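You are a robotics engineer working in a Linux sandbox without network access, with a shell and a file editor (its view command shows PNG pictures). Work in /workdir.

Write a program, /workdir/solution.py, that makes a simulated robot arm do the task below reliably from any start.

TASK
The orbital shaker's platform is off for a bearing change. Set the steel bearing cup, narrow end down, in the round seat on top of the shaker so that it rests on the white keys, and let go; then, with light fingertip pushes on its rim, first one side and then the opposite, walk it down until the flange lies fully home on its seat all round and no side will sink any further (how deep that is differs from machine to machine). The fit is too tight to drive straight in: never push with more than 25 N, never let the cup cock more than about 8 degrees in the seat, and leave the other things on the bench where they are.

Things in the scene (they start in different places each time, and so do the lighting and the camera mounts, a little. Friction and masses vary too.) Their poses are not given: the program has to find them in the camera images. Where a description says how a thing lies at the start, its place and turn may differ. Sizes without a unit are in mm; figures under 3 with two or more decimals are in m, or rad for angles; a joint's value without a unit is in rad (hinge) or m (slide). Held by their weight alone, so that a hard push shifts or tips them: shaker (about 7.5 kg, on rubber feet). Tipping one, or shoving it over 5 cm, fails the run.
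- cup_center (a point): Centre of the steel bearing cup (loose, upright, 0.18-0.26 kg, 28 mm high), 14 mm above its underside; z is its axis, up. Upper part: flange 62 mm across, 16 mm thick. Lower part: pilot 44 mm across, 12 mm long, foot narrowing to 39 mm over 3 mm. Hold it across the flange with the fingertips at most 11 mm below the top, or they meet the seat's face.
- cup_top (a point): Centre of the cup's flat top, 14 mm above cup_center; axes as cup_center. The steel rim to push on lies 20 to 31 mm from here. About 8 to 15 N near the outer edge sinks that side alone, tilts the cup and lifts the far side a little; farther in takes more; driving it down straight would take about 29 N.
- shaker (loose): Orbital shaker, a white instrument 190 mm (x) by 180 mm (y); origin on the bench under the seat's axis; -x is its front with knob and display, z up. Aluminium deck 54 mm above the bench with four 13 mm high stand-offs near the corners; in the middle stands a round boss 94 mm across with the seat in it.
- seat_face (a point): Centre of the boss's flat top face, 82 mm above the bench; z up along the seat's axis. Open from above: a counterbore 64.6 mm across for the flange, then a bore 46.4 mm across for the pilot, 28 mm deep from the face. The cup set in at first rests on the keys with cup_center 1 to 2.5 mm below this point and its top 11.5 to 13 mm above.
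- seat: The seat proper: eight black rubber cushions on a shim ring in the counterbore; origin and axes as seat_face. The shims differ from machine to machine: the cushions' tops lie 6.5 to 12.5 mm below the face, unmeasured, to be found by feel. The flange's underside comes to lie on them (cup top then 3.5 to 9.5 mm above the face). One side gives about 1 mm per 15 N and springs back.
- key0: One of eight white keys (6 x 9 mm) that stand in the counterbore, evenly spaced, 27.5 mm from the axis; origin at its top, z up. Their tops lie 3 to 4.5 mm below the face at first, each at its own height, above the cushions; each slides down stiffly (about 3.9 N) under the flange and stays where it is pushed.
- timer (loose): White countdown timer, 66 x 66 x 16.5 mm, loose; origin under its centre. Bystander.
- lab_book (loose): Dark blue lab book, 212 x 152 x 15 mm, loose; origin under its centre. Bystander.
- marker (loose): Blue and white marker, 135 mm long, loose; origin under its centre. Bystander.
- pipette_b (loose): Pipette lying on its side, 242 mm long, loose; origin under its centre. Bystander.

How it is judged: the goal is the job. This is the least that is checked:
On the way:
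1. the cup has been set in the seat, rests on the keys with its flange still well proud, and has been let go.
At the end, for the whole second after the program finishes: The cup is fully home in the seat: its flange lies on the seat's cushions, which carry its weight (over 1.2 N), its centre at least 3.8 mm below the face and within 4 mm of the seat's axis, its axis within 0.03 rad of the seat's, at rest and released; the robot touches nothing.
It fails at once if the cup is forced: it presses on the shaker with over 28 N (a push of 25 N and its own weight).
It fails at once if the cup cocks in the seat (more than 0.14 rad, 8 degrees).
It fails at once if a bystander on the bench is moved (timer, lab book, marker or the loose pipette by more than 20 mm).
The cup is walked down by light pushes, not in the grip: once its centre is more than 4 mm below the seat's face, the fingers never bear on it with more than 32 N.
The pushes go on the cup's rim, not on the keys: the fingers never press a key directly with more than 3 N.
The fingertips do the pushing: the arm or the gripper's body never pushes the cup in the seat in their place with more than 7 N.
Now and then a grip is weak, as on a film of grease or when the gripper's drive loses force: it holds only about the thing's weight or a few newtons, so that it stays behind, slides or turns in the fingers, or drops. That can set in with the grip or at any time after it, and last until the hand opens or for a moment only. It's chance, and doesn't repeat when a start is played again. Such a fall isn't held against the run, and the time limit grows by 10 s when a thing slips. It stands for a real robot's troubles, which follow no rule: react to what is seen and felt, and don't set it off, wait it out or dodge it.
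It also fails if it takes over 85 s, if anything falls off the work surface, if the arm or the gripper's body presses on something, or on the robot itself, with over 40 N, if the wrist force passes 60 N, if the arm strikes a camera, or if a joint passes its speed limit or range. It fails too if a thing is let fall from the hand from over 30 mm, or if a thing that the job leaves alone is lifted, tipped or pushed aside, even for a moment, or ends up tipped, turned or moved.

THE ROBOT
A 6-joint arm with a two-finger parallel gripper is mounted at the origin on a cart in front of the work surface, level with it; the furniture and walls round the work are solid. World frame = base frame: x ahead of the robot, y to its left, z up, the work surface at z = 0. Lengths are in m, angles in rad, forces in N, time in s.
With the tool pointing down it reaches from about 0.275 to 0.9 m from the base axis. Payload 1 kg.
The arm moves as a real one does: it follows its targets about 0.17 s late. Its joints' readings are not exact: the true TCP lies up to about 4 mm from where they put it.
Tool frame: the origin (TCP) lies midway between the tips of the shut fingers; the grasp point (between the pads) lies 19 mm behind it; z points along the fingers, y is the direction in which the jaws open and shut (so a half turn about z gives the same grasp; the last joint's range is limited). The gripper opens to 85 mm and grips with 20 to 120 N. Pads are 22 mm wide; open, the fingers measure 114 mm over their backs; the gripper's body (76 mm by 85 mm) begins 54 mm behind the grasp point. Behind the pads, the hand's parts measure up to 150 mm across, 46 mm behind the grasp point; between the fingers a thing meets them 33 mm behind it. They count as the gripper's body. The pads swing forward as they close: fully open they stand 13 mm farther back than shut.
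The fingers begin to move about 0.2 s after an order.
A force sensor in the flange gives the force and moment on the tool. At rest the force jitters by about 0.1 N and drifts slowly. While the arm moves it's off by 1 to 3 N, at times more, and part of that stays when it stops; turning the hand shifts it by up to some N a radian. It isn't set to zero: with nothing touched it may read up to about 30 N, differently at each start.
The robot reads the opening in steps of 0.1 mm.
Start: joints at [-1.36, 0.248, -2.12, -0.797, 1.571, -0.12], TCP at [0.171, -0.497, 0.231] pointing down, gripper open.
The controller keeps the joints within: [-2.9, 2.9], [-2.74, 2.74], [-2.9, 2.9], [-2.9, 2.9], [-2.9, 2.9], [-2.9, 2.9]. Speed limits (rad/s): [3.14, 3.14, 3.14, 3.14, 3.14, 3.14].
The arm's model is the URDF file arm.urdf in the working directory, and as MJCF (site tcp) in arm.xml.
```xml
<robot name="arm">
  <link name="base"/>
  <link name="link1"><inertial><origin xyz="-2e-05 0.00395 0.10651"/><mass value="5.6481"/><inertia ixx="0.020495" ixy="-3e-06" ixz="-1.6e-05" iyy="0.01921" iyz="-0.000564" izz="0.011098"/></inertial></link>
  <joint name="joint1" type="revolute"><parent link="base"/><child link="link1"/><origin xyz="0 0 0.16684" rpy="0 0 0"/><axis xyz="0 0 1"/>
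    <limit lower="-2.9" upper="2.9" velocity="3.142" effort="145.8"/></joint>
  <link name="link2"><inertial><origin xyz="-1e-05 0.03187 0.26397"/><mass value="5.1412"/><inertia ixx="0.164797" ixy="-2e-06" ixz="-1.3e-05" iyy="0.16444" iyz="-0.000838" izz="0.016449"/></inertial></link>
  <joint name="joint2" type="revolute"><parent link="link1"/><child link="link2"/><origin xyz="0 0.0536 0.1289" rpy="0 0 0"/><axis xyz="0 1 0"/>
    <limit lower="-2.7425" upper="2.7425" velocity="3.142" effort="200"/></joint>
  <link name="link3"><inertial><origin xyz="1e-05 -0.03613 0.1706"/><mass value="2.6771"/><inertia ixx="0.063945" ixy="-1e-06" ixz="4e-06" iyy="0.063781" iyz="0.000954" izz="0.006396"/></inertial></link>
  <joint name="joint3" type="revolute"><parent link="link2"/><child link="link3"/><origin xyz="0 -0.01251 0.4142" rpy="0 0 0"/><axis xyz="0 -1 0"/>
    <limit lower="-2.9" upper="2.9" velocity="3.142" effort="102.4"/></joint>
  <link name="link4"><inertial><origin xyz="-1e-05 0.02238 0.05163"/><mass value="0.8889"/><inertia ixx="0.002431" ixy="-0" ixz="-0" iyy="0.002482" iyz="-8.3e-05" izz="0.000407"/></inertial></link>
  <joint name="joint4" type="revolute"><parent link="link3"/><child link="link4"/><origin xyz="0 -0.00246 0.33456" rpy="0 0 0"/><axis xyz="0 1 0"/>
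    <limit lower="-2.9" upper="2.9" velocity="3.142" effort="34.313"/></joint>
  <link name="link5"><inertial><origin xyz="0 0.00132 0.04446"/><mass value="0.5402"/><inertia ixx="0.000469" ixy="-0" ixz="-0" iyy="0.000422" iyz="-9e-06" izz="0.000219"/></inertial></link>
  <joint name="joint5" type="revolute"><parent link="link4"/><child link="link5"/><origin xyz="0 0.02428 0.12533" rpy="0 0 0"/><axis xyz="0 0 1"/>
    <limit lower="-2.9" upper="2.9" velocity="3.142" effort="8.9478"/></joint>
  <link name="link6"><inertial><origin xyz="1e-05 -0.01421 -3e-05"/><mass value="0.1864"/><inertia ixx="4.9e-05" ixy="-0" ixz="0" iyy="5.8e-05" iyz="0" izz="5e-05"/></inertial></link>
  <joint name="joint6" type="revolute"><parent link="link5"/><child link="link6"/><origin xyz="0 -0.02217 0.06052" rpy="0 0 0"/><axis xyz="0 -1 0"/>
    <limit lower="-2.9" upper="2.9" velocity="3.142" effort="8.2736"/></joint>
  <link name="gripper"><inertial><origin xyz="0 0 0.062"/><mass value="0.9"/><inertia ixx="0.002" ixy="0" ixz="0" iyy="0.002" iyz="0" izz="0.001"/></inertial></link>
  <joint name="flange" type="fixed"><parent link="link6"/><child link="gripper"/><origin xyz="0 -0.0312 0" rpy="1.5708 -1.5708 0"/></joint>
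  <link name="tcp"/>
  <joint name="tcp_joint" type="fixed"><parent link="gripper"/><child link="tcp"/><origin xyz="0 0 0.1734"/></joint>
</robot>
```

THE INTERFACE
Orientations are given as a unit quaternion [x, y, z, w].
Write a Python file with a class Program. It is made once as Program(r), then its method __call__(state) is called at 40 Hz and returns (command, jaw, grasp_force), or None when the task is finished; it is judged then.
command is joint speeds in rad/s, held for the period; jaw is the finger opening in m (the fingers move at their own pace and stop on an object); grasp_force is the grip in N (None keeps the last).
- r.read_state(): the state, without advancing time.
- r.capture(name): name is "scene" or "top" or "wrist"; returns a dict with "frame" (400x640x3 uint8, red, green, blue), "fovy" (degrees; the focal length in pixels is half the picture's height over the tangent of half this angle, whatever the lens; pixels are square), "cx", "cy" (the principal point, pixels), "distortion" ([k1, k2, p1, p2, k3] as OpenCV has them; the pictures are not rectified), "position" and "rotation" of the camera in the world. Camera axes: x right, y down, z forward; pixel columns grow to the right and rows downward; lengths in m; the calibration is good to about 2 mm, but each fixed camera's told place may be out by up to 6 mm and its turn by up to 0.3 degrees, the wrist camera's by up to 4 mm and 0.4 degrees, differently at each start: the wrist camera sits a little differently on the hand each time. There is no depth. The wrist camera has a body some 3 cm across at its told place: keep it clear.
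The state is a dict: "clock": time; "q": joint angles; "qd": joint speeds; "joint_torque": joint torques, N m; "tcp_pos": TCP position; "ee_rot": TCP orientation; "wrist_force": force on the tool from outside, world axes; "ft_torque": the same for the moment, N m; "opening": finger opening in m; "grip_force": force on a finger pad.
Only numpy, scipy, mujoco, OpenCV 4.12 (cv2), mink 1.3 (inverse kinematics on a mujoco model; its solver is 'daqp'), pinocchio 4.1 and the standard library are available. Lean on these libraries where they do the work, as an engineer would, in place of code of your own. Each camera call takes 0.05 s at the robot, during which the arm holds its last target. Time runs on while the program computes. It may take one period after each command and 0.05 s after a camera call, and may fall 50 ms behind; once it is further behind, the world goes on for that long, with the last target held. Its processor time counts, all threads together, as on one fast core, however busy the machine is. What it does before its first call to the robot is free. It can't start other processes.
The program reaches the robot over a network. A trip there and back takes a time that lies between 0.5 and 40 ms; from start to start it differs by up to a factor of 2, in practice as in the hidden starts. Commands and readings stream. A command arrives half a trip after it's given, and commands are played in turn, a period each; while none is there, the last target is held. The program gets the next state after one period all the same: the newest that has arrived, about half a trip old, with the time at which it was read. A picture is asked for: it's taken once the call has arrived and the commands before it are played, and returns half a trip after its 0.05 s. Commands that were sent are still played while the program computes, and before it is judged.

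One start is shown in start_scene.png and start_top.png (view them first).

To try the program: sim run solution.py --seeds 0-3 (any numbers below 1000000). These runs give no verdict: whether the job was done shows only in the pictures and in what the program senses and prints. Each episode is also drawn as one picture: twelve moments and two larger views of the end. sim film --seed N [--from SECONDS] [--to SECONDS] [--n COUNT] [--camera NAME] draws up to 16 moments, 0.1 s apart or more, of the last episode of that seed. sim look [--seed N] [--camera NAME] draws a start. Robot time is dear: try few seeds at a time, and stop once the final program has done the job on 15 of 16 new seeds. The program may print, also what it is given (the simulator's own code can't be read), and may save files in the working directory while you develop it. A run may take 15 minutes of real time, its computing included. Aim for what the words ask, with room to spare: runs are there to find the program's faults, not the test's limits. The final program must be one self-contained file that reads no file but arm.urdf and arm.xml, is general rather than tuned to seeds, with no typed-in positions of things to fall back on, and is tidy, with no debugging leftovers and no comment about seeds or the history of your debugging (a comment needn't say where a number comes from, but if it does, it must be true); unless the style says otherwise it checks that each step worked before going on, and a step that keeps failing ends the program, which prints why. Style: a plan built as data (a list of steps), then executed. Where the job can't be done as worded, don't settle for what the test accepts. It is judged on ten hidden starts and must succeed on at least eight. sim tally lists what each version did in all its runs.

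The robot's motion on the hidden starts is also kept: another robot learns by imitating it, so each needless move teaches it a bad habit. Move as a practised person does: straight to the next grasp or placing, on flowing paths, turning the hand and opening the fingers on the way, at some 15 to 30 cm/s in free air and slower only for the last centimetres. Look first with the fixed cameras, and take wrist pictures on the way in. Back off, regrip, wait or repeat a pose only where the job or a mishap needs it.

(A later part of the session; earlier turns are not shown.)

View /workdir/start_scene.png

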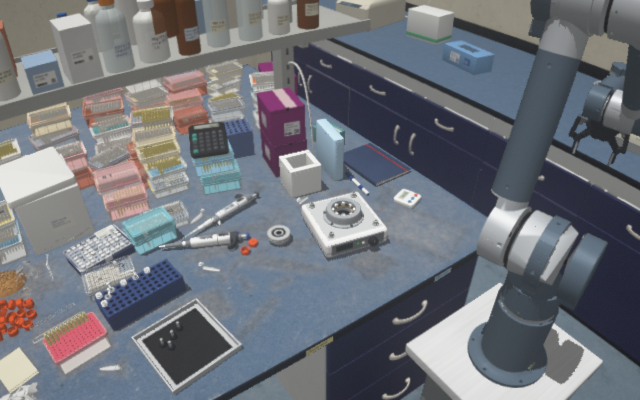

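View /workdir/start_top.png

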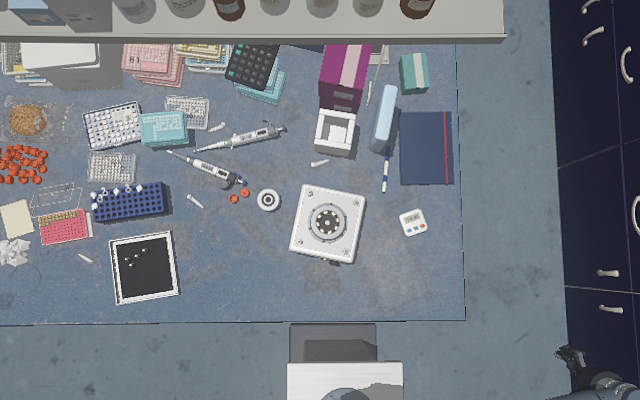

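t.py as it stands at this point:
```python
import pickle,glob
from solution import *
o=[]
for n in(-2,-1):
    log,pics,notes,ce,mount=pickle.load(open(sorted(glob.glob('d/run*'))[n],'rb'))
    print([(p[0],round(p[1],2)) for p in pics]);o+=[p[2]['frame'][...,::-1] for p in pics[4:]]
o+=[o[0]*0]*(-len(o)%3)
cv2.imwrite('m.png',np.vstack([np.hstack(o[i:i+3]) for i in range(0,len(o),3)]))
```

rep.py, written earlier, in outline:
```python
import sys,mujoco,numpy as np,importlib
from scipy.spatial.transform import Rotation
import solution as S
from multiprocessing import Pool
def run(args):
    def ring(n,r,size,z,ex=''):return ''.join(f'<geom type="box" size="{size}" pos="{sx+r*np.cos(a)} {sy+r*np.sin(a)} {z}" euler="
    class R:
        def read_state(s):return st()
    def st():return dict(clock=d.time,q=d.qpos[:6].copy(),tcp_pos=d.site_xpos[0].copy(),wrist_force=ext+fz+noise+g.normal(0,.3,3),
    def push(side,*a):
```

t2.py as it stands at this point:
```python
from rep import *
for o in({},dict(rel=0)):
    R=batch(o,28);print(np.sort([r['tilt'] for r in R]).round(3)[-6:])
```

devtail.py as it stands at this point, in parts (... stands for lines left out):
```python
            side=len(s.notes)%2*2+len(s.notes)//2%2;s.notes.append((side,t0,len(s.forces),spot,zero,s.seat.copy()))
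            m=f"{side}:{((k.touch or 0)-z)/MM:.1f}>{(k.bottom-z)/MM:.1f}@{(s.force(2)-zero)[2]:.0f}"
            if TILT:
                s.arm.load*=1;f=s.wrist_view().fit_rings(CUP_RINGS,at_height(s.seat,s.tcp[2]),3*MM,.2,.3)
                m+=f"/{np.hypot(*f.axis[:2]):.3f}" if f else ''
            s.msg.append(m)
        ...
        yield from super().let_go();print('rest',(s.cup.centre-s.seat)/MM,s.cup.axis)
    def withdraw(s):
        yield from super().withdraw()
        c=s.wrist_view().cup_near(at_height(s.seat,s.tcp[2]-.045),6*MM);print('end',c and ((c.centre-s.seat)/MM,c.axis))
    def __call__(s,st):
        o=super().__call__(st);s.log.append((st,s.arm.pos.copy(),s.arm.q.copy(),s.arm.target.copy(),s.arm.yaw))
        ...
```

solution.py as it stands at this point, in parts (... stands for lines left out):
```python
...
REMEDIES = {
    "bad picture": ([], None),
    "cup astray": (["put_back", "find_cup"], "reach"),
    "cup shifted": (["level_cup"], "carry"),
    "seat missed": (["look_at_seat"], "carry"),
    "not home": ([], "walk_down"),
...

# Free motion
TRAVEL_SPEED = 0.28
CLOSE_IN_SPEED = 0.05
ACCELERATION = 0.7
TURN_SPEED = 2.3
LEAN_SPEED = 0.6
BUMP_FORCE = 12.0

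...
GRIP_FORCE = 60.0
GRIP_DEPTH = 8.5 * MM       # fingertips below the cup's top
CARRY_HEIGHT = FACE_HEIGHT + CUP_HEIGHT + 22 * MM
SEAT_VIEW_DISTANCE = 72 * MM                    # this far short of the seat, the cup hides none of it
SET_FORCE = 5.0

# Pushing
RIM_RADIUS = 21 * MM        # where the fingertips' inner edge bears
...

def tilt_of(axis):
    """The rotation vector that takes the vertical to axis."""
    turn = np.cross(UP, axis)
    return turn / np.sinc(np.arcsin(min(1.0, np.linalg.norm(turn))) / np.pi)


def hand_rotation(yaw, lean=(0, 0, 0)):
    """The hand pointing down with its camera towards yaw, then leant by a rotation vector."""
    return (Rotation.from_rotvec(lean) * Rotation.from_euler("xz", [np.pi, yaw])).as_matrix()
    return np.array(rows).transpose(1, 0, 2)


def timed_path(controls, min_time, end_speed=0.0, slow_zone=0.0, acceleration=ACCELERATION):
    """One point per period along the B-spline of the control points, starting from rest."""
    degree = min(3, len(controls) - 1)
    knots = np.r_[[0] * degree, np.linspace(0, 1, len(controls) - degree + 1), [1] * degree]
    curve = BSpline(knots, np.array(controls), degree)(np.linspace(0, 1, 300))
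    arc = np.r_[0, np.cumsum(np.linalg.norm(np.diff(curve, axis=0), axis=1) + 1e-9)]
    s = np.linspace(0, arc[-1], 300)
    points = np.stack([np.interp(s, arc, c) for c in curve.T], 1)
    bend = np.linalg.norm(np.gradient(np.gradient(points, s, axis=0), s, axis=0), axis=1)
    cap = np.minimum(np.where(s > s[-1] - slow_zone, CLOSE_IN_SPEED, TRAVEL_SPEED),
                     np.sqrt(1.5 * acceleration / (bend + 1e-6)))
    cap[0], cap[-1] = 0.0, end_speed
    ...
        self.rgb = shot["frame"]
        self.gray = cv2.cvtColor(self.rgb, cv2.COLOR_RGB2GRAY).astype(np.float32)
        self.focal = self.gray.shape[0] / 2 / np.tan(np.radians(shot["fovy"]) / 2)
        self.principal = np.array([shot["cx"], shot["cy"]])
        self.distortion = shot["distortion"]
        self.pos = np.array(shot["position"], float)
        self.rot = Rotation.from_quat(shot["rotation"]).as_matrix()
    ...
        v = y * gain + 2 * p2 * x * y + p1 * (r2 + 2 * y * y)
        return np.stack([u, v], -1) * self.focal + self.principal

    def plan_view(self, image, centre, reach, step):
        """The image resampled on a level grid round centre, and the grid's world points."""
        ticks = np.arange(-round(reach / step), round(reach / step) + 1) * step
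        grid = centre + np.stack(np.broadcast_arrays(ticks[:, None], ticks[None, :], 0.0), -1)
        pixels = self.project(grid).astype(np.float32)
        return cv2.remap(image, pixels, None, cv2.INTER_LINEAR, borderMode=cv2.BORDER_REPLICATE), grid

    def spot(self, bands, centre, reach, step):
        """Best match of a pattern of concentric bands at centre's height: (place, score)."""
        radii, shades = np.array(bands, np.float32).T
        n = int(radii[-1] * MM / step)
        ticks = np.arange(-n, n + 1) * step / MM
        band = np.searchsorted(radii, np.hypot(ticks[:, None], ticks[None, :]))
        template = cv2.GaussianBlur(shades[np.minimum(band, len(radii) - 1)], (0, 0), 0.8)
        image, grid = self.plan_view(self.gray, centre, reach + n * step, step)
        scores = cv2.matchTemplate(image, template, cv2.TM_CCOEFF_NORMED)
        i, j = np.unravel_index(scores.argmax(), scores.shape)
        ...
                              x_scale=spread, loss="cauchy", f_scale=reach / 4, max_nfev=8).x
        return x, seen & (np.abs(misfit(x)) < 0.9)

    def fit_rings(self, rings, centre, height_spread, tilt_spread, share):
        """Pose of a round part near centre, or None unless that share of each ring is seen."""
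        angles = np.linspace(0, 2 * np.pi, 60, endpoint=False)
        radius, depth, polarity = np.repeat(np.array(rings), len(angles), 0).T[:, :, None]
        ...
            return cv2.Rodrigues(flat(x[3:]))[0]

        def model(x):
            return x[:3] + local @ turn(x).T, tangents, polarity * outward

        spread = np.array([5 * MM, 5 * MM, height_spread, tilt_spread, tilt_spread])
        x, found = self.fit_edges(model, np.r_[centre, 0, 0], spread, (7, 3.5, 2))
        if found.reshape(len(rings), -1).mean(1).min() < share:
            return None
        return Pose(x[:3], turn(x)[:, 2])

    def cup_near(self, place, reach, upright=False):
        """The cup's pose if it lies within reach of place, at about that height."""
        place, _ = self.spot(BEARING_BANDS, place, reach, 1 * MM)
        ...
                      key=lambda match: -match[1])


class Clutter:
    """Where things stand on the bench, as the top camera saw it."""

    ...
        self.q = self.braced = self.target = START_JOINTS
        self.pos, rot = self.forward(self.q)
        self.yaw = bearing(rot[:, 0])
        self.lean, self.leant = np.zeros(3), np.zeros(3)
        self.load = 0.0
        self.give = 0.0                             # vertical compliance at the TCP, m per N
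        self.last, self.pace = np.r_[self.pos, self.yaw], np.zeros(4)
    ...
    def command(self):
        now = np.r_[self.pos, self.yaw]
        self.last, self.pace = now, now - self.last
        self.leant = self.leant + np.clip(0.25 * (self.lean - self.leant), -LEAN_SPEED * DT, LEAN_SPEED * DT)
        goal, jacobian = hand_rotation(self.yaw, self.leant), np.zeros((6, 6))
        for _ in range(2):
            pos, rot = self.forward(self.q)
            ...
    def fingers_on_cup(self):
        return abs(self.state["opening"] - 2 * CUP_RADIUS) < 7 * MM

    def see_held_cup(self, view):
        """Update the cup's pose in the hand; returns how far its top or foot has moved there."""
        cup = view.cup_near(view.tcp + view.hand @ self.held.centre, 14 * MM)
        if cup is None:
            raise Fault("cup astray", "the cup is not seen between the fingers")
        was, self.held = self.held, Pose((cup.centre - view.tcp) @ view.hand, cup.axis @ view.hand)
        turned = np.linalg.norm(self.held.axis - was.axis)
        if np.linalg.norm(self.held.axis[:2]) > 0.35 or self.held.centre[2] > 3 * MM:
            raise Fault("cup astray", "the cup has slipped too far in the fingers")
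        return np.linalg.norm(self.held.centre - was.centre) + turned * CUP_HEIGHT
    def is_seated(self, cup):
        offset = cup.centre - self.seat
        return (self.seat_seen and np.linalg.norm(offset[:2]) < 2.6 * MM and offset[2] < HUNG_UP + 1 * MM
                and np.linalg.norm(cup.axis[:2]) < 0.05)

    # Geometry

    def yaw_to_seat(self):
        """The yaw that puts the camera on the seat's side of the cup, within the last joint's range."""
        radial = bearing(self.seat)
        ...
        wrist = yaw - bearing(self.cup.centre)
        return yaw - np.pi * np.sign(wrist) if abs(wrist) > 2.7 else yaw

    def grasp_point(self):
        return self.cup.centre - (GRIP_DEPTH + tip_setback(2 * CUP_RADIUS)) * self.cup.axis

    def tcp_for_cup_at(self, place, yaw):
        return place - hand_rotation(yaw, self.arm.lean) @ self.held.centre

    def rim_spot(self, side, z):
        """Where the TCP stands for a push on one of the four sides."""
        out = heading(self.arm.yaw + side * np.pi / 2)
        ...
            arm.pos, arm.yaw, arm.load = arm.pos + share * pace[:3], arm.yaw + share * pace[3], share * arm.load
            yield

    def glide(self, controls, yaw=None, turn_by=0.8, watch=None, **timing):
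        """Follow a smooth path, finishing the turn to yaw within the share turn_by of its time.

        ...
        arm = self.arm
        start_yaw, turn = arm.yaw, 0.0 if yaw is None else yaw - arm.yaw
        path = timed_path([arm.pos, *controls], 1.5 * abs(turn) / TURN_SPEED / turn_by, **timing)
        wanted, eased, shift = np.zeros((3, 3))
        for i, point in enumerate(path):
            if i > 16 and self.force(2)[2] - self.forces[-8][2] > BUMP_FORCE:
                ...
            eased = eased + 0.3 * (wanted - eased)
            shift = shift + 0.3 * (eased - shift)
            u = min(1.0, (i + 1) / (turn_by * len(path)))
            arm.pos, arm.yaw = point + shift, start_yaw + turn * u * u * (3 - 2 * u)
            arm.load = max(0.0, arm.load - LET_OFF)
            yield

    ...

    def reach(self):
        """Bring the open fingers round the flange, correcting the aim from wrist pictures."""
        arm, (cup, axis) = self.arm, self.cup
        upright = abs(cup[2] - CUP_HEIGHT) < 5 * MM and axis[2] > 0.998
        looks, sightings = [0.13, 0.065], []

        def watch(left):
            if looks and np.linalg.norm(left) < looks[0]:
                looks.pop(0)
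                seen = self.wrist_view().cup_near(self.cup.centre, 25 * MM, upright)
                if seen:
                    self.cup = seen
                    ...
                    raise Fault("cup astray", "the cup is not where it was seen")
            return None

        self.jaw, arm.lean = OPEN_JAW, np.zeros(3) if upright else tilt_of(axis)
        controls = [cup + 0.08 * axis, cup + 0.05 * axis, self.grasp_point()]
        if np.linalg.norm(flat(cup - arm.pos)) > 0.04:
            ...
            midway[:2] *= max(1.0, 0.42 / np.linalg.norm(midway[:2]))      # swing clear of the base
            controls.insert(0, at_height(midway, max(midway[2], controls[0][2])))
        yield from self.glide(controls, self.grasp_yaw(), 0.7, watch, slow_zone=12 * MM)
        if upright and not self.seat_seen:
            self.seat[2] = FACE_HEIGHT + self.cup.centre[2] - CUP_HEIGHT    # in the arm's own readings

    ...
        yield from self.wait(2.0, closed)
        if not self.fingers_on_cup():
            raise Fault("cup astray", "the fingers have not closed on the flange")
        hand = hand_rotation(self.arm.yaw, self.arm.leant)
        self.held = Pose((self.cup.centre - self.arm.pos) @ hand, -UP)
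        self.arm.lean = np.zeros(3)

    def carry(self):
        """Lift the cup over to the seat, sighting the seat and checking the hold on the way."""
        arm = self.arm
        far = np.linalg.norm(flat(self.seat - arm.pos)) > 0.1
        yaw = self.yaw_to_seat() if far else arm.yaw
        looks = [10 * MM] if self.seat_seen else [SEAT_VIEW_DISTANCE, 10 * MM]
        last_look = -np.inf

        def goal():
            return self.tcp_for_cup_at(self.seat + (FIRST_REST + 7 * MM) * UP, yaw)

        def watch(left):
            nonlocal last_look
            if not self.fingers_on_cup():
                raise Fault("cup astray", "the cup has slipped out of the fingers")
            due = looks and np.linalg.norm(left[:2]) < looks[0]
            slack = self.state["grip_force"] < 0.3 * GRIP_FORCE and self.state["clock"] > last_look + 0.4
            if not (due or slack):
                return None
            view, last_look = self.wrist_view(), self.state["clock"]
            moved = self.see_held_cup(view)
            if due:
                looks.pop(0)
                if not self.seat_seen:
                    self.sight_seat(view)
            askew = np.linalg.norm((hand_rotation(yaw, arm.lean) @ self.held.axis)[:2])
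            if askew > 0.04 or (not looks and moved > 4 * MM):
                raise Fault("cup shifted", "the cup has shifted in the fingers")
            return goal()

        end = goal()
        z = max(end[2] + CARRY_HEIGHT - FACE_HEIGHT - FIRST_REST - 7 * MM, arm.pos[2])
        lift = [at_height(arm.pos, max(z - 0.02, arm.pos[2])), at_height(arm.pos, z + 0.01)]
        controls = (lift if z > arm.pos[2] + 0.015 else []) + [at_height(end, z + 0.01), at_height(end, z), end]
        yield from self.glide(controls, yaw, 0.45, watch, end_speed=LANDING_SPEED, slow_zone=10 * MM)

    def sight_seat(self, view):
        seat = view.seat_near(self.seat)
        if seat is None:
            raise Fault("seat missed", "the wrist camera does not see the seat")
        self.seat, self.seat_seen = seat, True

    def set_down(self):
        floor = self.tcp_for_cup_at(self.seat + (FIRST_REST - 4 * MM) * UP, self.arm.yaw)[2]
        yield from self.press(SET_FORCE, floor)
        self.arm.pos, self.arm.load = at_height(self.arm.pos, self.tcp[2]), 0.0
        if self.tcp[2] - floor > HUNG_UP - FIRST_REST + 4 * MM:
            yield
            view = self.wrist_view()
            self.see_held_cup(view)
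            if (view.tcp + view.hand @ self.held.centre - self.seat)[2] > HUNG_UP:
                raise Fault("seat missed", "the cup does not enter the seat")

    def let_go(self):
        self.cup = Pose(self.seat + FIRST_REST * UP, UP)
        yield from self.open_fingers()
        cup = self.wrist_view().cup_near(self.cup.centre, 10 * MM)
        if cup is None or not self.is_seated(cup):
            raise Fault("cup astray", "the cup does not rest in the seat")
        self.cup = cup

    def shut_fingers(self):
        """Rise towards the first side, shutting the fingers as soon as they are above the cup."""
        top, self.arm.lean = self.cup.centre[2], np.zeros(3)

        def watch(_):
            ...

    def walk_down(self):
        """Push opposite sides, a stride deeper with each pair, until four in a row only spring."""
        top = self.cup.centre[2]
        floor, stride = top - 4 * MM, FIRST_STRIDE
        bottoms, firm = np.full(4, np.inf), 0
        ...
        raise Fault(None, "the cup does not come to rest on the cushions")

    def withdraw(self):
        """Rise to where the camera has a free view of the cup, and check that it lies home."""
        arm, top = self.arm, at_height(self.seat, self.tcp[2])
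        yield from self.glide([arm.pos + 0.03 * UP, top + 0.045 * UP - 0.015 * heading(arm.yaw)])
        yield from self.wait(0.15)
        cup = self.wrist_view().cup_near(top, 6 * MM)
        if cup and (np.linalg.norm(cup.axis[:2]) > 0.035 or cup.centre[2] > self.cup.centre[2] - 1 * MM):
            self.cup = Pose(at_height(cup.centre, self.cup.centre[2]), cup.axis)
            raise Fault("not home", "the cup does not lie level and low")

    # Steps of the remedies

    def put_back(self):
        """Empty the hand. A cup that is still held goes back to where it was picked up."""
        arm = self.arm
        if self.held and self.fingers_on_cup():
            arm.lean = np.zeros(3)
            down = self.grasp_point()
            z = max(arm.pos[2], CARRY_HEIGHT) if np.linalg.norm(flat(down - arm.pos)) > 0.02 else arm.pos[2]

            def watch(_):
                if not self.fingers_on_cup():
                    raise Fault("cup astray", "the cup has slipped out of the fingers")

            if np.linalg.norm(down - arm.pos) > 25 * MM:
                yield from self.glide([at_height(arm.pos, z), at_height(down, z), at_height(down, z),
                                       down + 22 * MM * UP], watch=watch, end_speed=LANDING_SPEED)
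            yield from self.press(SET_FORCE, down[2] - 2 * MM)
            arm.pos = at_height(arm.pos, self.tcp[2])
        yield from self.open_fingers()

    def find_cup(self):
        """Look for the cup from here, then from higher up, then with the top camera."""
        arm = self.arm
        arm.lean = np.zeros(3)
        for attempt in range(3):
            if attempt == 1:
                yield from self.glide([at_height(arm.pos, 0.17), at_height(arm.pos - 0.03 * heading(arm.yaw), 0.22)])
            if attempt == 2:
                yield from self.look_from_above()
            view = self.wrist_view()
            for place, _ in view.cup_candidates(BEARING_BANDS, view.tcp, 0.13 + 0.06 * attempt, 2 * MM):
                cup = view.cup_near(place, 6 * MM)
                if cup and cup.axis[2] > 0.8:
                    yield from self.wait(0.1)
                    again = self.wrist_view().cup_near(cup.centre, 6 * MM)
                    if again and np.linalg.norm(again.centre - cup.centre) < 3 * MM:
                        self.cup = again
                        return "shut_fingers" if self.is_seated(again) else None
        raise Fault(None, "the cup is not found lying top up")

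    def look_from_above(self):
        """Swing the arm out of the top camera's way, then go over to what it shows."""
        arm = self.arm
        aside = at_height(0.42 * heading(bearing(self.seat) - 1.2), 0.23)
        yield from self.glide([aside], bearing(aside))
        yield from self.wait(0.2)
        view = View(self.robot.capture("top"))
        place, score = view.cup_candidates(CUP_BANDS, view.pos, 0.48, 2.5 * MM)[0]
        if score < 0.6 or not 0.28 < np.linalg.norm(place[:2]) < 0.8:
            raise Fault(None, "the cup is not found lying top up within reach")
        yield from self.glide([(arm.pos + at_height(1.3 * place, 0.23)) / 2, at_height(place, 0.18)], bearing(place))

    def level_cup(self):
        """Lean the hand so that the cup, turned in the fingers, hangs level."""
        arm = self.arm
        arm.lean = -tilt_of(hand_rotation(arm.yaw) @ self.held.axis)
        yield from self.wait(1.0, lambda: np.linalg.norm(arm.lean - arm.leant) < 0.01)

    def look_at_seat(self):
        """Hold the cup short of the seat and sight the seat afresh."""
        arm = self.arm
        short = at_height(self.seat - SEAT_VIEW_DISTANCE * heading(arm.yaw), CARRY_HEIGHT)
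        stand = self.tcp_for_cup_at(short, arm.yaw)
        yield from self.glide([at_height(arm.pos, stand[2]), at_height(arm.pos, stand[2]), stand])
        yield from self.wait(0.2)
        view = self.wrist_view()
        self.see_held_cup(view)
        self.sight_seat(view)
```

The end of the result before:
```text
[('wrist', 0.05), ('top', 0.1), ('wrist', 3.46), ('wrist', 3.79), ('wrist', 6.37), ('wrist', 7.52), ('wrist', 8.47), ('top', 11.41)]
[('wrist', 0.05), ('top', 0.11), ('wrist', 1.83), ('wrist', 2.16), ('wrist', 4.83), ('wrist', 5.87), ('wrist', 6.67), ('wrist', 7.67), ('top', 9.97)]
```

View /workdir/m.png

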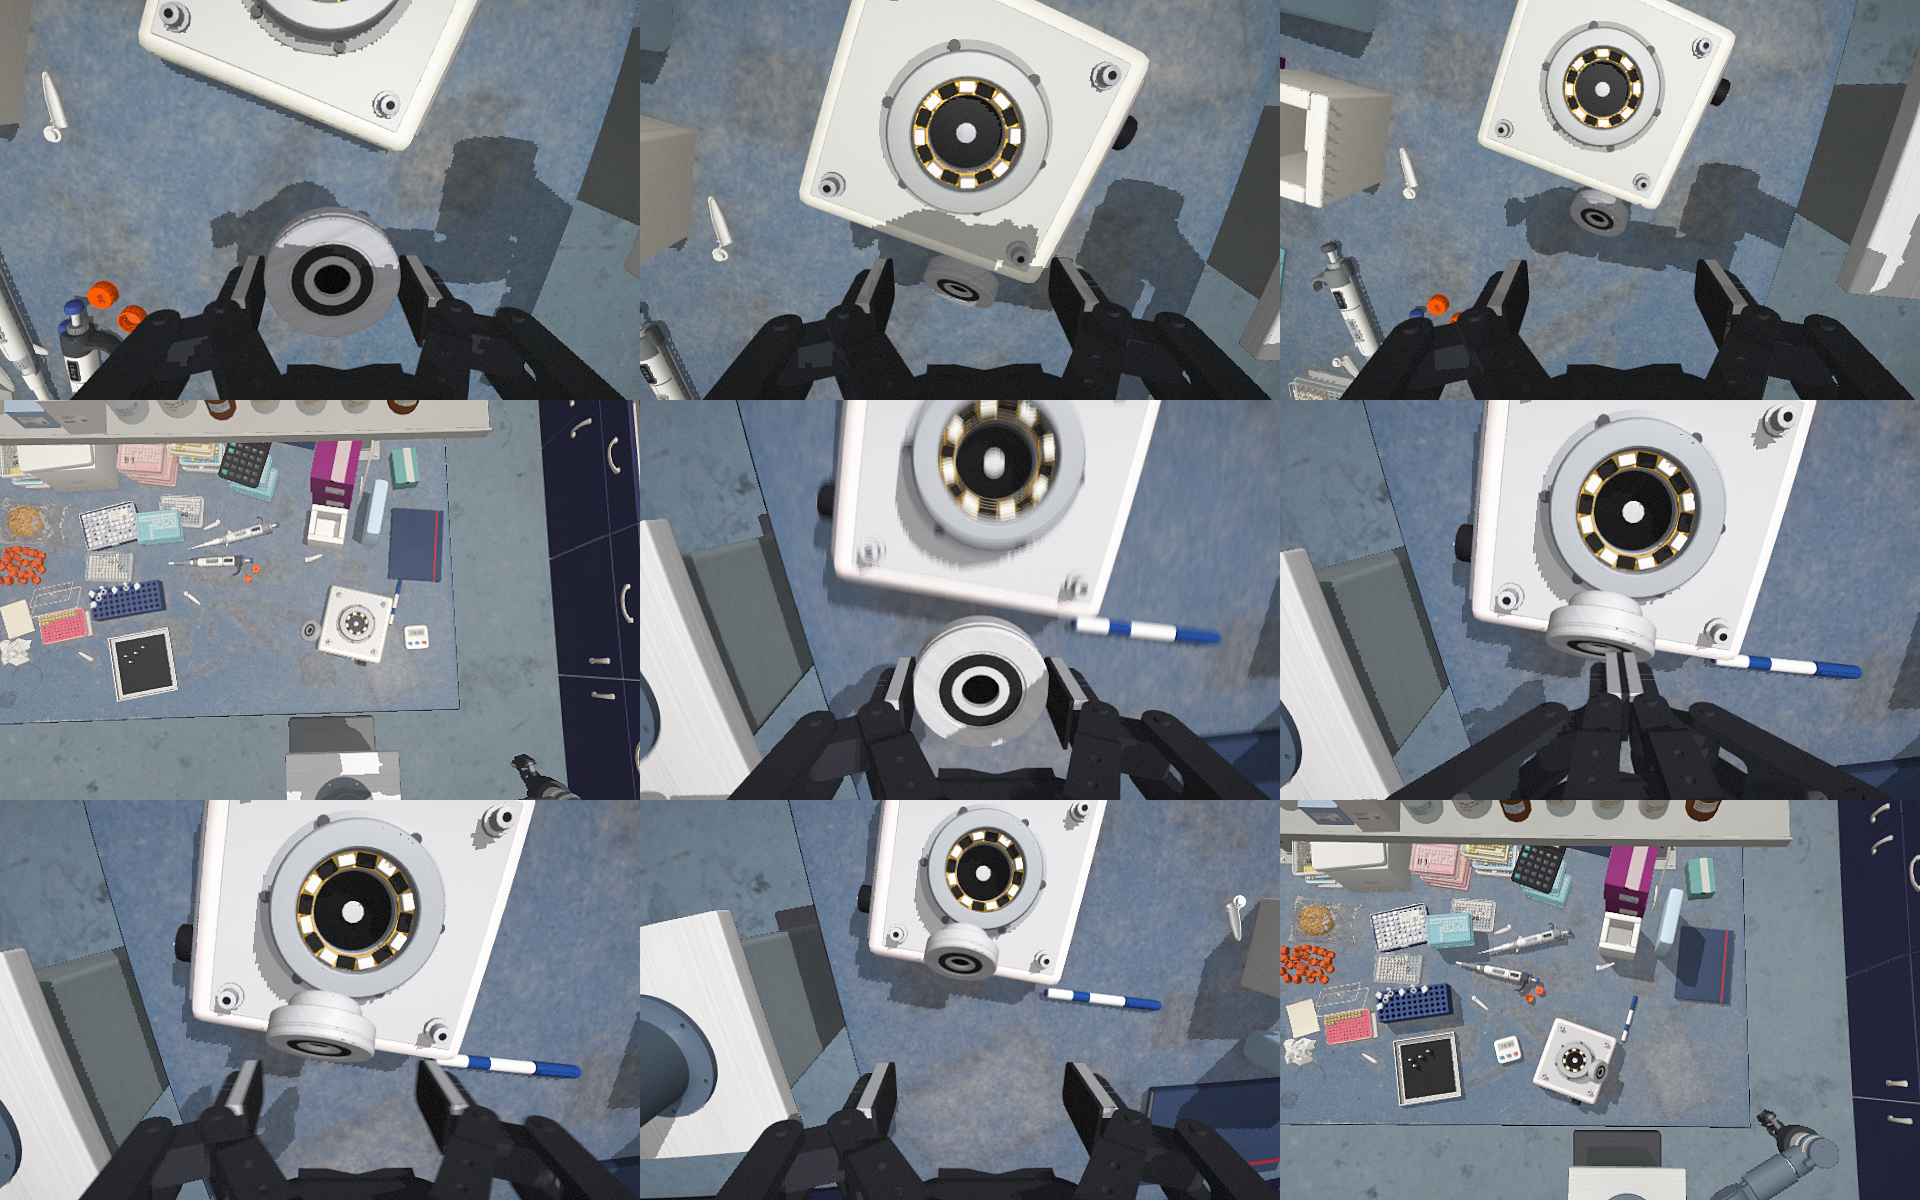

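```bash
cd /workdir; export OMP_NUM_THREADS=1 OPENBLAS_NUM_THREADS=1; python - <<'E'
s=open('/workdir/solution.py').read()
def rep(a,b,n=1):
    global s
    assert s.count(a)>=1,a
    s=s.replace(a,b)
def between(a,b,new):
    global s
    i=s.index(a);j=s.index(b,i);s=s[:i]+new+s[j:]
rep('"cup shifted": (["level_cup"], "carry")','"cup shifted": ([], "carry")')
rep("CLOSE_IN_SPEED = 0.05\n","SIGHTING_SPEED = 0.14       # faster blurs the wrist pictures\nCLOSE_IN_SPEED = 0.05\n")
rep("LEAN_SPEED = 0.6","LEAN_SPEED = 1.0")
rep("SEAT_VIEW_DISTANCE = 72 * MM ","SEAT_VIEW_DISTANCE = 68 * MM ")
rep("SET_FORCE = 5.0","SET_FORCE = 5.0\nMAX_LEAN = 1.1              # of a fallen cup that can still be picked up")
rep("def hand_rotation(",'''def tilt_angle(axis):
    return np.arccos(np.clip(axis[2], -1, 1))


def hand_rotation(''')
rep("""    turn = np.cross(UP, axis)
    return turn / np.sinc(np.arcsin(min(1.0, np.linalg.norm(turn))) / np.pi)
""","""    return np.cross(UP, axis) / np.sinc(tilt_angle(axis) / np.pi)
""")
rep("slow_zone=0.0, acceleration=ACCELERATION):","slow_zones=(), acceleration=ACCELERATION):")
rep('''    """One point per period along the B-spline of the control points, starting from rest."""''','''    """One point per period along the B-spline of the control points, starting from rest.

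    slow_zones holds pairs of a distance from the end and the top speed within it.
    """''')
between("    cap = np.minimum(np.where","    cap[0]","""    cap = np.minimum(TRAVEL_SPEED, np.sqrt(1.5 * acceleration / (bend + 1e-6)))
    for distance, top_speed in slow_zones:
        cap = np.where(s > s[-1] - distance, np.minimum(cap, top_speed), cap)
""")
rep("""        self.principal = np.array([shot["cx"], shot["cy"]])
""","""        self.principal = np.array([shot["cx"], shot["cy"]])
""")
rep('self.distortion = shot["distortion"]','self.distortion = np.array(shot["distortion"], float)')
between("    def plan_view(","        pixels = self.project(grid)",'''    def rays(self, pixels):
        """Unit directions in the world through the pixels."""
        ideal = cv2.undistortPoints((pixels - self.principal) / self.focal, np.eye(3), self.distortion)
        return unit(np.c_[ideal.reshape(-1, 2), np.ones(len(ideal))]) @ self.rot.T

    def plan_view(self, image, centre, reach, step, axis=UP):
        """The image resampled on a grid round centre, square to axis, and the grid's world points."""
        ticks = np.arange(-round(reach / step), round(reach / step) + 1) * step
        x, y, _ = Rotation.from_rotvec(tilt_of(axis)).as_matrix().T
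        grid = centre + ticks[:, None, None] * x + ticks[None, :, None] * y
''')
rep('''    def spot(self, bands, centre, reach, step):
        """Best match of a pattern of concentric bands at centre's height: (place, score)."""''','''    def spot(self, bands, centre, reach, step, axis=UP):
        """Best match of a pattern of concentric bands in the plane through centre: (place, score)."""''')
rep("centre, reach + n * step, step)","centre, reach + n * step, step, axis)")
rep("def fit_rings(self, rings, centre, height_spread","def fit_rings(self, rings, guess, height_spread")
rep("Pose of a round part near centre, or","Pose of a round part near the guessed one, or")
rep("            return x[:3] + local @ turn(x).T, tangents, polarity * outward","            rot = turn(x).T\n            return x[:3] + local @ rot, tangents @ rot, polarity * outward @ rot")
rep("np.r_[centre, 0, 0], spread","np.r_[guess.centre, tilt_of(guess.axis)[:2]], spread")
between("    def cup_near(","class Clutter",'''    def cup_near(self, guess, reach, upright=False):
        """The cup's pose if it lies within reach of the guessed one."""
        place, _ = self.spot(BEARING_BANDS, guess.centre, reach, 1 * MM, guess.axis)
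        height_spread, tilt_spread = (3 * MM, 0.002) if upright else (8 * MM, 0.2)
        return self.fit_rings(CUP_RINGS, Pose(place, guess.axis), height_spread, tilt_spread, 0.6)

    def seat_near(self, place):
        """The centre of the seat's face, whose height is taken from place."""
        found, _ = self.spot(SEAT_BANDS, place, 25 * MM, 1 * MM)
        pose = self.fit_rings(SEAT_RINGS, Pose(found, UP), 0.1 * MM, 0.001, 0.4)
        return None if pose is None else at_height(pose.centre, place[2])

    def cup_anywhere(self):
        """Poses that explain the cup's dark ring, wherever it is. A slanted ring has two."""
        shade = np.log(self.gray + 10)
        dark = (shade < cv2.blur(shade, (21, 21)) - 0.12).astype(np.uint8)
        outlines, tree = cv2.findContours(dark, cv2.RETR_CCOMP, cv2.CHAIN_APPROX_NONE)
        poses = []
        for i, hole in enumerate(outlines):
            parent = tree[0, i, 3]
            if parent < 0 or len(hole) < 30:
                continue
            if 0.3 < cv2.contourArea(hole) / cv2.contourArea(outlines[parent]) < 0.8:
                for guess in self.circle_poses(outlines[parent].astype(float), CUP_RINGS[0][0] - 0.4 * MM):
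                    if 0 < guess.centre[2] < 0.14 and tilt_angle(guess.axis) < 1.4:
                        poses.append(self.fit_rings(CUP_RINGS, guess, 20 * MM, 0.3, 0.7))
        return [pose for pose in poses if pose]

    def circle_poses(self, outline, radius):
        """The two poses of a circle of that radius that look like the outline."""
        rays = self.rays(outline)
        sight = unit(rays.mean(0))
        across = Rotation.from_rotvec(tilt_of(-sight)).as_matrix()[:, :2]
        points = 1000 * (rays @ across) / (rays @ sight)[:, None]
        middle, (minor, major), degrees = cv2.fitEllipse(points.astype(np.float32))
        centre = self.pos + (1000 * sight + across @ middle) * 2 * radius / major
        facing = min(1.0, minor / major)
        sideways = across @ heading(np.radians(degrees))[:2] * np.sqrt(1 - facing**2)
        return [Pose(centre, sign * sideways - facing * sight) for sign in (-1, 1)]


''')
rep("        self.lean, self.leant = np.zeros(3), np.zeros(3)\n","        self.lean = np.zeros(3)\n")
between("        self.leant = self.leant +","        goal, jacobian","")
rep("hand_rotation(self.yaw, self.leant)","hand_rotation(self.yaw, self.lean)")
rep("view.cup_near(view.tcp + view.hand @ self.held.centre, 14 * MM)","view.cup_near(Pose(view.tcp + view.hand @ self.held.centre, view.hand @ self.held.axis), 14 * MM)")
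rep("        cup = view.cup_near(Pose(view.tcp + view.hand @ self.held.centre, view.hand @ self.held.axis), 14 * MM)","        expected = Pose(view.tcp + view.hand @ self.held.centre, view.hand @ self.held.axis)\n        cup = view.cup_near(expected, 14 * MM)")
rep("        if np.linalg.norm(self.held.axis[:2]) > 0.35 or","        if tilt_angle(-self.held.axis) > 0.35 or")
rep("and np.linalg.norm(cup.axis[:2]) < 0.05)","and tilt_angle(cup.axis) < 0.05)")
between("    def yaw_to_seat(","    def grasp_point(",'''    def yaw_towards(self, direction):
        """The yaw that puts the camera on that side of the hand, within the last joint's range."""
        radial = bearing(self.cup.centre)
        turn = (bearing(direction) - radial + np.pi) % (2 * np.pi) - np.pi
        return radial + np.clip(turn, -2.4, 2.4)

    def grasp_yaw(self):
        """Jaws across the level diameter of a tilted cup, else clear of the things beside it."""
        cup, axis = self.cup
        if tilt_angle(axis) > 0.12:
            return self.yaw_towards(-axis)
        if np.linalg.norm(flat(cup - self.seat)) < CUP_RADIUS:
            return self.arm.yaw
        yaw = self.yaw_towards(self.seat - cup)
        if cup[2] < CUP_HEIGHT + 10 * MM:
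            yaw = self.clutter.clear_yaw(cup, yaw)
        wrist = yaw - bearing(cup)
        return yaw - np.pi * np.sign(wrist) if abs(wrist) > 2.6 else yaw

''')
between("    def tcp_for_cup_at(","    def rim_spot(",'''    def lean_to_level(self, yaw):
        """The lean of the hand that makes a cup that has turned in the fingers hang level."""
        axis = hand_rotation(yaw) @ self.held.axis
        return -tilt_of(axis) if tilt_angle(axis) > 0.03 else np.zeros(3)

    def tcp_for_cup_at(self, place, yaw, lean):
        return place - hand_rotation(yaw, lean) @ self.held.centre

''')
between("    def glide(","        wanted, eased",'''    def glide(self, controls, yaw=None, lean=(0, 0, 0), turn_by=0.8, watch=None, **timing):
        """Follow a smooth path, turning the hand to yaw and lean within the share turn_by of its time.

        watch(way left) is called each period and may return a better place for the path's end.
        """
        arm = self.arm
        start_yaw, turn = arm.yaw, 0.0 if yaw is None else yaw - arm.yaw
        start_lean, tip = arm.lean, lean - arm.lean
        turn_time = 1.5 * max(abs(turn) / TURN_SPEED, np.linalg.norm(tip) / LEAN_SPEED)
        path = timed_path([arm.pos, *controls], turn_time / turn_by, **timing)
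''')
rep("            arm.pos, arm.yaw = point + shift, start_yaw + turn * u * u * (3 - 2 * u)\n","            turned = u * u * (3 - 2 * u)\n            arm.pos, arm.yaw, arm.lean = point + shift, start_yaw + turned * turn, start_lean + turned * tip\n")
rep("axis[2] > 0.998","tilt_angle(axis) < 0.06")
rep("cup_near(self.cup.centre, 25 * MM, upright)","cup_near(Pose(self.cup.centre, UP) if upright else self.cup, 25 * MM, upright)")
rep("                seen = self.wrist_view().cup_near(Pose(self.cup.centre, UP) if upright else self.cup, 25 * MM, upright)","                seen = self.wrist_view().cup_near(self.cup, 25 * MM, upright)")
between("        arm, (cup, axis) = self.arm, self.cup","        looks, sightings",'''        arm, (cup, axis) = self.arm, self.cup
        upright = abs(cup[2] - CUP_HEIGHT) < 6 * MM and tilt_angle(axis) < 0.08
        if upright:
            self.cup, axis = Pose(cup, UP), UP
''')
between("        self.jaw, arm.lean = OPEN_JAW","        if upright and not self.seat_seen",'''        self.jaw = OPEN_JAW
        controls = [cup + 0.08 * axis, cup + 0.05 * axis, self.grasp_point()]
        if np.linalg.norm(flat(controls[0] - arm.pos)) > 0.04:
            over = at_height(controls[0], max(cup[2] + 0.09, CARRY_HEIGHT + 0.02))
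            midway = (arm.pos + 2 * over) / 3
            midway[:2] *= max(1.0, 0.42 / np.linalg.norm(midway[:2]))      # swing clear of the base
            controls = [at_height(midway, max(midway[2], over[2])), over] + controls[upright:]
        yield from self.glide(controls, self.grasp_yaw(), tilt_of(axis), 0.7 if upright else 0.5, watch,
                              slow_zones=[(12 * MM, CLOSE_IN_SPEED)])
''')
rep("""        hand = hand_rotation(self.arm.yaw, self.arm.leant)
        self.held = Pose((self.cup.centre - self.arm.pos) @ hand, -UP)
        self.arm.lean = np.zeros(3)
""","""        hand = hand_rotation(self.arm.yaw, self.arm.lean)
        self.held = Pose((self.cup.centre - self.arm.pos) @ hand, -UP)
""")
between("        far = np.linalg.norm(flat(self.seat - arm.pos))","    def set_down(",'''        far = np.linalg.norm(flat(self.seat - arm.pos)) > 0.1
        yaw = self.yaw_towards(self.seat - arm.pos) if far else arm.yaw
        lean = self.lean_to_level(yaw)
        hover = FIRST_REST + 7 * MM
        looks = [16 * MM] if self.seat_seen else [SEAT_VIEW_DISTANCE, 16 * MM]
        last_look = -np.inf

        def goal():
            return self.tcp_for_cup_at(self.seat + hover * UP, yaw, lean)

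        def watch(_):
            nonlocal last_look
            self.check_hold()
            due = looks and np.linalg.norm(flat(goal() - self.tcp)) < looks[0]
            slack = self.state["grip_force"] < 0.3 * GRIP_FORCE and self.state["clock"] > last_look + 0.4
            if not (due or slack):
                return None
            view, last_look = self.wrist_view(), self.state["clock"]
            moved = self.see_held_cup(view)
            if due:
                looks.pop(0)
                if not self.seat_seen:
                    self.sight_seat(view)
            if tilt_angle(hand_rotation(yaw, lean) @ self.held.axis) > 0.04 or (not looks and moved > 4 * MM):
                raise Fault("cup shifted", "the cup has shifted in the fingers")
            return goal()

        end = goal()
        z = max(end[2] + CARRY_HEIGHT - FACE_HEIGHT - hover, arm.pos[2])
        controls = [at_height(end, z + 0.01), at_height(end, z), end]
        if z > arm.pos[2] + 0.015:
            out = arm.pos - 0.04 * hand_rotation(arm.yaw, arm.lean)[:, 2]
            controls = [at_height(out, max(z - 0.02, arm.pos[2])), at_height(out, z + 0.01)] + controls
        yield from self.glide(controls, yaw, lean, 0.45, watch, end_speed=LANDING_SPEED,
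                              slow_zones=[(0.09, SIGHTING_SPEED), (10 * MM, CLOSE_IN_SPEED)])

''')
rep("    def see_held_cup(",'''    def check_hold(self, _=None):
        if not self.fingers_on_cup():
            raise Fault("cup astray", "the cup has slipped out of the fingers")

    def sight_seat(self, view):
        seat = view.seat_near(self.seat)
        if seat is None:
            raise Fault("seat missed", "the wrist camera does not see the seat")
        self.seat, self.seat_seen = seat, True

    def see_held_cup(''')
rep("(FIRST_REST - 4 * MM) * UP, self.arm.yaw)[2]","(FIRST_REST - 4 * MM) * UP, self.arm.yaw, self.arm.lean)[2]")
rep("""            yield
            view = self.wrist_view()
            self.see_held_cup(view)
            if (view""","""            view = self.wrist_view()
            self.see_held_cup(view)
            if (view""")
rep("""        self.cup = Pose(self.seat + FIRST_REST * UP, UP)
        yield from self.open_fingers()
        cup = self.wrist_view().cup_near(self.cup.centre, 10 * MM)""","""        yield from self.open_fingers()
        cup = self.wrist_view().cup_near(Pose(self.seat + FIRST_REST * UP, UP), 10 * MM)""")
rep("top, self.arm.lean = self.cup.centre[2], np.zeros(3)","top = self.cup.centre[2]")
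rep("cup_near(top, 6 * MM)","cup_near(Pose(top, UP), 6 * MM)")
rep("(np.linalg.norm(cup.axis[:2]) > 0.035 or cup.centre[2] > self.cup.centre[2] - 1 * MM)","tilt_angle(cup.axis) > 0.03")
rep("            self.cup = Pose(at_height(cup.centre, self.cup.centre[2]), cup.axis)\n","            self.cup = cup\n")
rep("does not lie level and low","does not lie level")
rep("check that it lies home","check that it lies level")
s=s[:s.index("    def put_back(")]+'''    def put_back(self):
        """Empty the hand. A cup that is still held is set down where it was picked up."""
        arm = self.arm
        if self.held and self.fingers_on_cup():
            down = self.grasp_point()
            z = max(arm.pos[2], CARRY_HEIGHT) if np.linalg.norm(flat(down - arm.pos)) > 0.02 else arm.pos[2]
            if np.linalg.norm(down - arm.pos) > 25 * MM:
                yield from self.glide([at_height(arm.pos, z), at_height(down, z), at_height(down, z),
                                       down + 20 * MM * UP], watch=self.check_hold, end_speed=LANDING_SPEED)
            yield from self.press(SET_FORCE, down[2] - 2 * MM)
            arm.pos = at_height(arm.pos, self.tcp[2])
        yield from self.open_fingers()

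    def find_cup(self):
        """Look for the cup from here, then from higher up, then with the top camera's help."""
        for look_further in (None, self.rise_to_look, self.look_from_above):
            if look_further:
                yield from look_further()
            yield from self.wait(0.2)
            poses = self.wrist_view().cup_anywhere()
            if poses:
                cup = yield from self.confirm_pose(poses)
                if cup and tilt_angle(cup.axis) > MAX_LEAN:
                    raise Fault(None, "the cup lies on its side")
                if cup:
                    self.cup = cup
                    return "shut_fingers" if self.is_seated(cup) else None
        raise Fault(None, "the cup is not found lying top up")

    def confirm_pose(self, poses):
        """The pose that a second picture agrees with; for a tilted cup, one from another place."""
        arm, flattest = self.arm, min(poses, key=lambda pose: tilt_angle(pose.axis))
        if tilt_angle(flattest.axis) > 0.1:
            sideways = np.cross(UP, heading(arm.yaw))
            sideways *= 0.06 if (arm.pos - flattest.centre) @ sideways < 0 else -0.06
            stand = at_height(flattest.centre - 0.05 * heading(arm.yaw) + sideways, 0.18)
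            yield from self.glide([at_height(arm.pos, 0.17), stand])
        yield from self.wait(0.15)
        pairs = [(tilt_angle(again.axis) * 0.1 + np.linalg.norm(again.axis - pose.axis), again)
                 for again in self.wrist_view().cup_anywhere() for pose in poses
                 if np.linalg.norm(again.centre - pose.centre) < 12 * MM]
        mismatch, cup = min(pairs, key=lambda pair: pair[0], default=(np.inf, None))
        return cup if mismatch < 0.3 else None

    def rise_to_look(self):
        arm = self.arm
        yield from self.glide([at_height(arm.pos, 0.17), at_height(arm.pos - 0.07 * heading(arm.yaw), 0.22)])

    def look_from_above(self):
        """Swing the arm out of the top camera's way, then go over to what it shows."""
        arm = self.arm
        aside = at_height(0.42 * heading(bearing(self.seat) - 1.2), 0.23)
        yield from self.glide([aside], bearing(aside))
        yield from self.wait(0.2)
        view = View(self.robot.capture("top"))
        place, score = view.spot(CUP_BANDS, at_height(view.pos, CUP_HEIGHT), 0.48, 2.5 * MM)
        if score < 0.6 or not 0.28 < np.linalg.norm(place[:2]) < 0.8:
            raise Fault(None, "the cup is not found lying top up within reach")
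        yield from self.glide([(arm.pos + at_height(1.3 * place, 0.23)) / 2, at_height(place, 0.18)], bearing(place))

    def look_at_seat(self):
        """Hold the cup short of the seat and sight the seat afresh."""
        arm = self.arm
        lean = self.lean_to_level(arm.yaw)
        short = at_height(self.seat - SEAT_VIEW_DISTANCE * heading(arm.yaw), CARRY_HEIGHT)
        stand = self.tcp_for_cup_at(short, arm.yaw, lean)
        lifted = at_height(arm.pos, stand[2])
        yield from self.glide([lifted, lifted, stand], lean=lean, watch=self.check_hold)
        yield from self.wait(0.2)
        view = self.wrist_view()
        self.see_held_cup(view)
        self.sight_seat(view)
'''
open('/workdir/solution.py','w').write(s)
s=open('/workdir/devtail.py').read()
s=s.replace("fit_rings(CUP_RINGS,at_height(s.seat,s.tcp[2]),","fit_rings(CUP_RINGS,Pose(at_height(s.seat,s.tcp[2]),UP),").replace("cup_near(at_height(s.seat,s.tcp[2]-.045),","cup_near(Pose(at_height(s.seat,s.tcp[2]-.045),UP),")
s=s.replace("    def let_go(","    def reach(s):\n        if s.state['clock']>1:print('reach',round(s.state['clock'],1),s.cup)\n        yield from super().reach()\n    def let_go(")
open('/workdir/devtail.py','w').write(s)
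E
cat > t.py <<'E'
import pickle,glob,time
from solution import *
np.set_printoptions(precision=3,suppress=True)
for n in(-5,-4,-3,-2,-1):
    log,pics,notes,ce,mount=pickle.load(open(sorted(glob.glob('d/run*'))[n],'rb'))
    for p in pics[:10]:
        if p[0]=='wrist':
            v=View(p[2]);v.pos+=v.rot@ce;t=time.time();P=v.cup_anywhere();print(n,round(p[1],2),round(time.time()-t,3),[(str(q.centre),str(q.axis)) for q in P])
E
python t.py; cat > t2.py <<'E'
from rep import *
R=batch({},28);R.sort(key=lambda r:-r['tilt'])
for r in R[:2]:print(r['seed'],r['ex'],r['ey'],r['mu'],[tuple(map(float,x)) for x in r['rows']])
E
python t2.py
```

```text
-5 0.05 0.017 []
-5 2.22 0.101 [('[ 0.55  -0.142  0.029]', '[-0.013  0.003  1.   ]'), ('[ 0.55  -0.142  0.029]', '[-0.333  0.25   0.909]')]
-5 2.52 0.077 [('[ 0.55  -0.142  0.029]', '[-0.004 -0.003  1.   ]'), ('[ 0.55  -0.141  0.028]', '[-0.07   0.578  0.813]')]
-5 4.53 0.024 []
-5 4.85 0.051 []
-5 6.58 0.058 [('[0.573 0.007 0.096]', '[-0.004  0.012  1.   ]')]
-5 8.45 0.08 []
-5 9.78 0.068 [('[0.573 0.007 0.095]', '[-0.003  0.002  1.   ]'), ('[0.573 0.007 0.095]', '[-0.074  0.482  0.873]')]
-5 11.8 0.074 []
-4 0.05 0.012 []
-4 3.27 0.05 [('[0.543 0.269 0.029]', '[-0.175 -0.841  0.511]'), ('[0.543 0.27  0.03 ]', '[-0.005  0.004  1.   ]')]
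-4 3.61 0.055 [('[0.544 0.27  0.029]', '[-0.012 -0.701  0.713]'), ('[0.544 0.27  0.03 ]', '[0.004 0.009 1.   ]')]
-4 6.01 0.016 []
-4 6.33 0.018 []
-4 8.06 0.069 [('[ 0.539 -0.01   0.095]', '[-0.004 -0.009  1.   ]')]
-4 11.03 0.071 []
-4 12.48 0.134 [('[ 0.54  -0.01   0.094]', '[ 0.084 -0.506  0.858]'), ('[ 0.54  -0.009  0.095]', '[0.011 0.019 1.   ]')]
-4 15.31 0.079 []
-3 0.05 0.014 []
-3 3.62 0.059 [('[0.441 0.392 0.028]', '[ 0.065 -0.873  0.484]'), ('[0.441 0.392 0.029]', '[-0.002 -0.011  1.   ]')]
-3 3.94 0.09 [('[0.441 0.392 0.028]', '[ 0.156 -0.693  0.703]'), ('[0.441 0.392 0.029]', '[-0.005 -0.003  1.   ]')]
-3 5.24 0.066 [('[0.441 0.391 0.03 ]', '[ 0.003 -0.004  1.   ]')]
-3 5.67 0.054 [('[0.441 0.391 0.029]', '[ 0.212 -0.63   0.747]'), ('[0.44  0.391 0.03 ]', '[-0.003  0.005  1.   ]')]
-3 6.54 0.081 [('[0.44  0.391 0.028]', '[ 0.2   -0.669  0.715]'), ('[0.44  0.391 0.029]', '[ 0.002 -0.002  1.   ]')]
-3 6.7 0.084 [('[0.44  0.391 0.029]', '[ 0.201 -0.675  0.71 ]'), ('[0.44  0.391 0.029]', '[0.004 0.    1.   ]')]
-3 6.75 0.084 [('[0.44  0.391 0.029]', '[ 0.199 -0.673  0.713]'), ('[0.44  0.391 0.029]', '[ 0.006 -0.002  1.   ]')]
-3 7.17 0.03 [('[0.44  0.391 0.029]', '[ 0.203 -0.638  0.742]'), ('[0.44  0.391 0.029]', '[ 0.003 -0.001  1.   ]')]
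-2 0.05 0.008 []
-2 3.46 0.027 [('[0.459 0.33  0.029]', '[ 0.025 -0.862  0.506]'), ('[0.459 0.331 0.029]', '[-0.007 -0.007  1.   ]')]
-2 3.79 0.026 [('[0.459 0.33  0.029]', '[ 0.125 -0.695  0.708]'), ('[0.459 0.331 0.029]', '[-0.005 -0.001  1.   ]')]
-2 6.37 0.009 []
-2 7.52 0.023 [('[0.498 0.08  0.036]', '[0.259 0.604 0.754]')]
-2 8.47 0.168 [('[0.498 0.08  0.034]', '[-0.203 -0.959  0.198]'), ('[0.498 0.081 0.035]', '[0.255 0.6   0.759]')]
-1 0.05 0.01 []
-1 1.83 0.066 []
-1 2.16 0.053 []
-1 4.83 0.043 []
-1 5.87 0.064 []
-1 6.67 0.086 [('[0.409 0.074 0.089]', '[-0.274 -0.75   0.602]')]
-1 7.67 0.057 [('[0.41  0.073 0.089]', '[-0.272 -0.741  0.615]'), ('[0.41  0.074 0.089]', '[0.283 0.918 0.279]')]
{} t 35.950/48.425 n 14.643/18.000 tilt 0.062/0.120 F 24.783/27.270 lat 5.360/8.732 nsum 28.569/33.028 carry 1.000/1.000 proud -0.277/-0.195
17 -1.522484161708164 -1.4570799976213347 0.31563597374892205 [(2.9, 0.0, 0.033, 16.1, 11.26), (4.7, 2.0, 0.033, 14.9, 11.18), (7.0, 1.0, 0.12, 14.1, 8.88), (9.7, 3.0, 0.096, 17.7, 9.68), (11.8, 0.0, 0.04, 15.3, 8.18), (14.3, 2.0, 0.041, 14.5, 8.2), (16.6, 1.0, 0.081, 14.4, 6.27), (19.5, 3.0, 0.063, 18.0, 6.58), (21.9, 0.0, 0.024, 21.3, 5.65), (24.7, 2.0, 0.025, 23.9, 5.46), (27.0, 1.0, 0.014, 23.9, 5.31), (29.6, 3.0, 0.012, 23.9, 5.47), (32.0, 0.0, 0.007, 24.2, 5.48), (34.5, 2.0, 0.009, 22.5, 5.39)]
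25 0.2523191230059777 -0.6063149761129865 0.31561318364557434 [(1.9, 0.0, 0.032, 14.2, 11.21), (4.0, 2.0, 0.033, 16.8, 11.09), (6.5, 1.0, 0.067, 18.6, 9.47), (8.7, 3.0, 0.079, 16.4, 9.83), (10.9, 0.0, 0.044, 15.6, 8.12), (13.1, 2.0, 0.046, 15.9, 8.56), (15.6, 1.0, 0.027, 25.0, 7.43), (18.1, 3.0, 0.028, 25.6, 7.49), (20.3, 0.0, 0.012, 25.3, 7.38), (22.4, 2.0, 0.011, 25.2, 7.42), (24.5, 1.0, 0.013, 24.2, 7.43), (26.6, 3.0, 0.015, 25.4, 7.33)]
```

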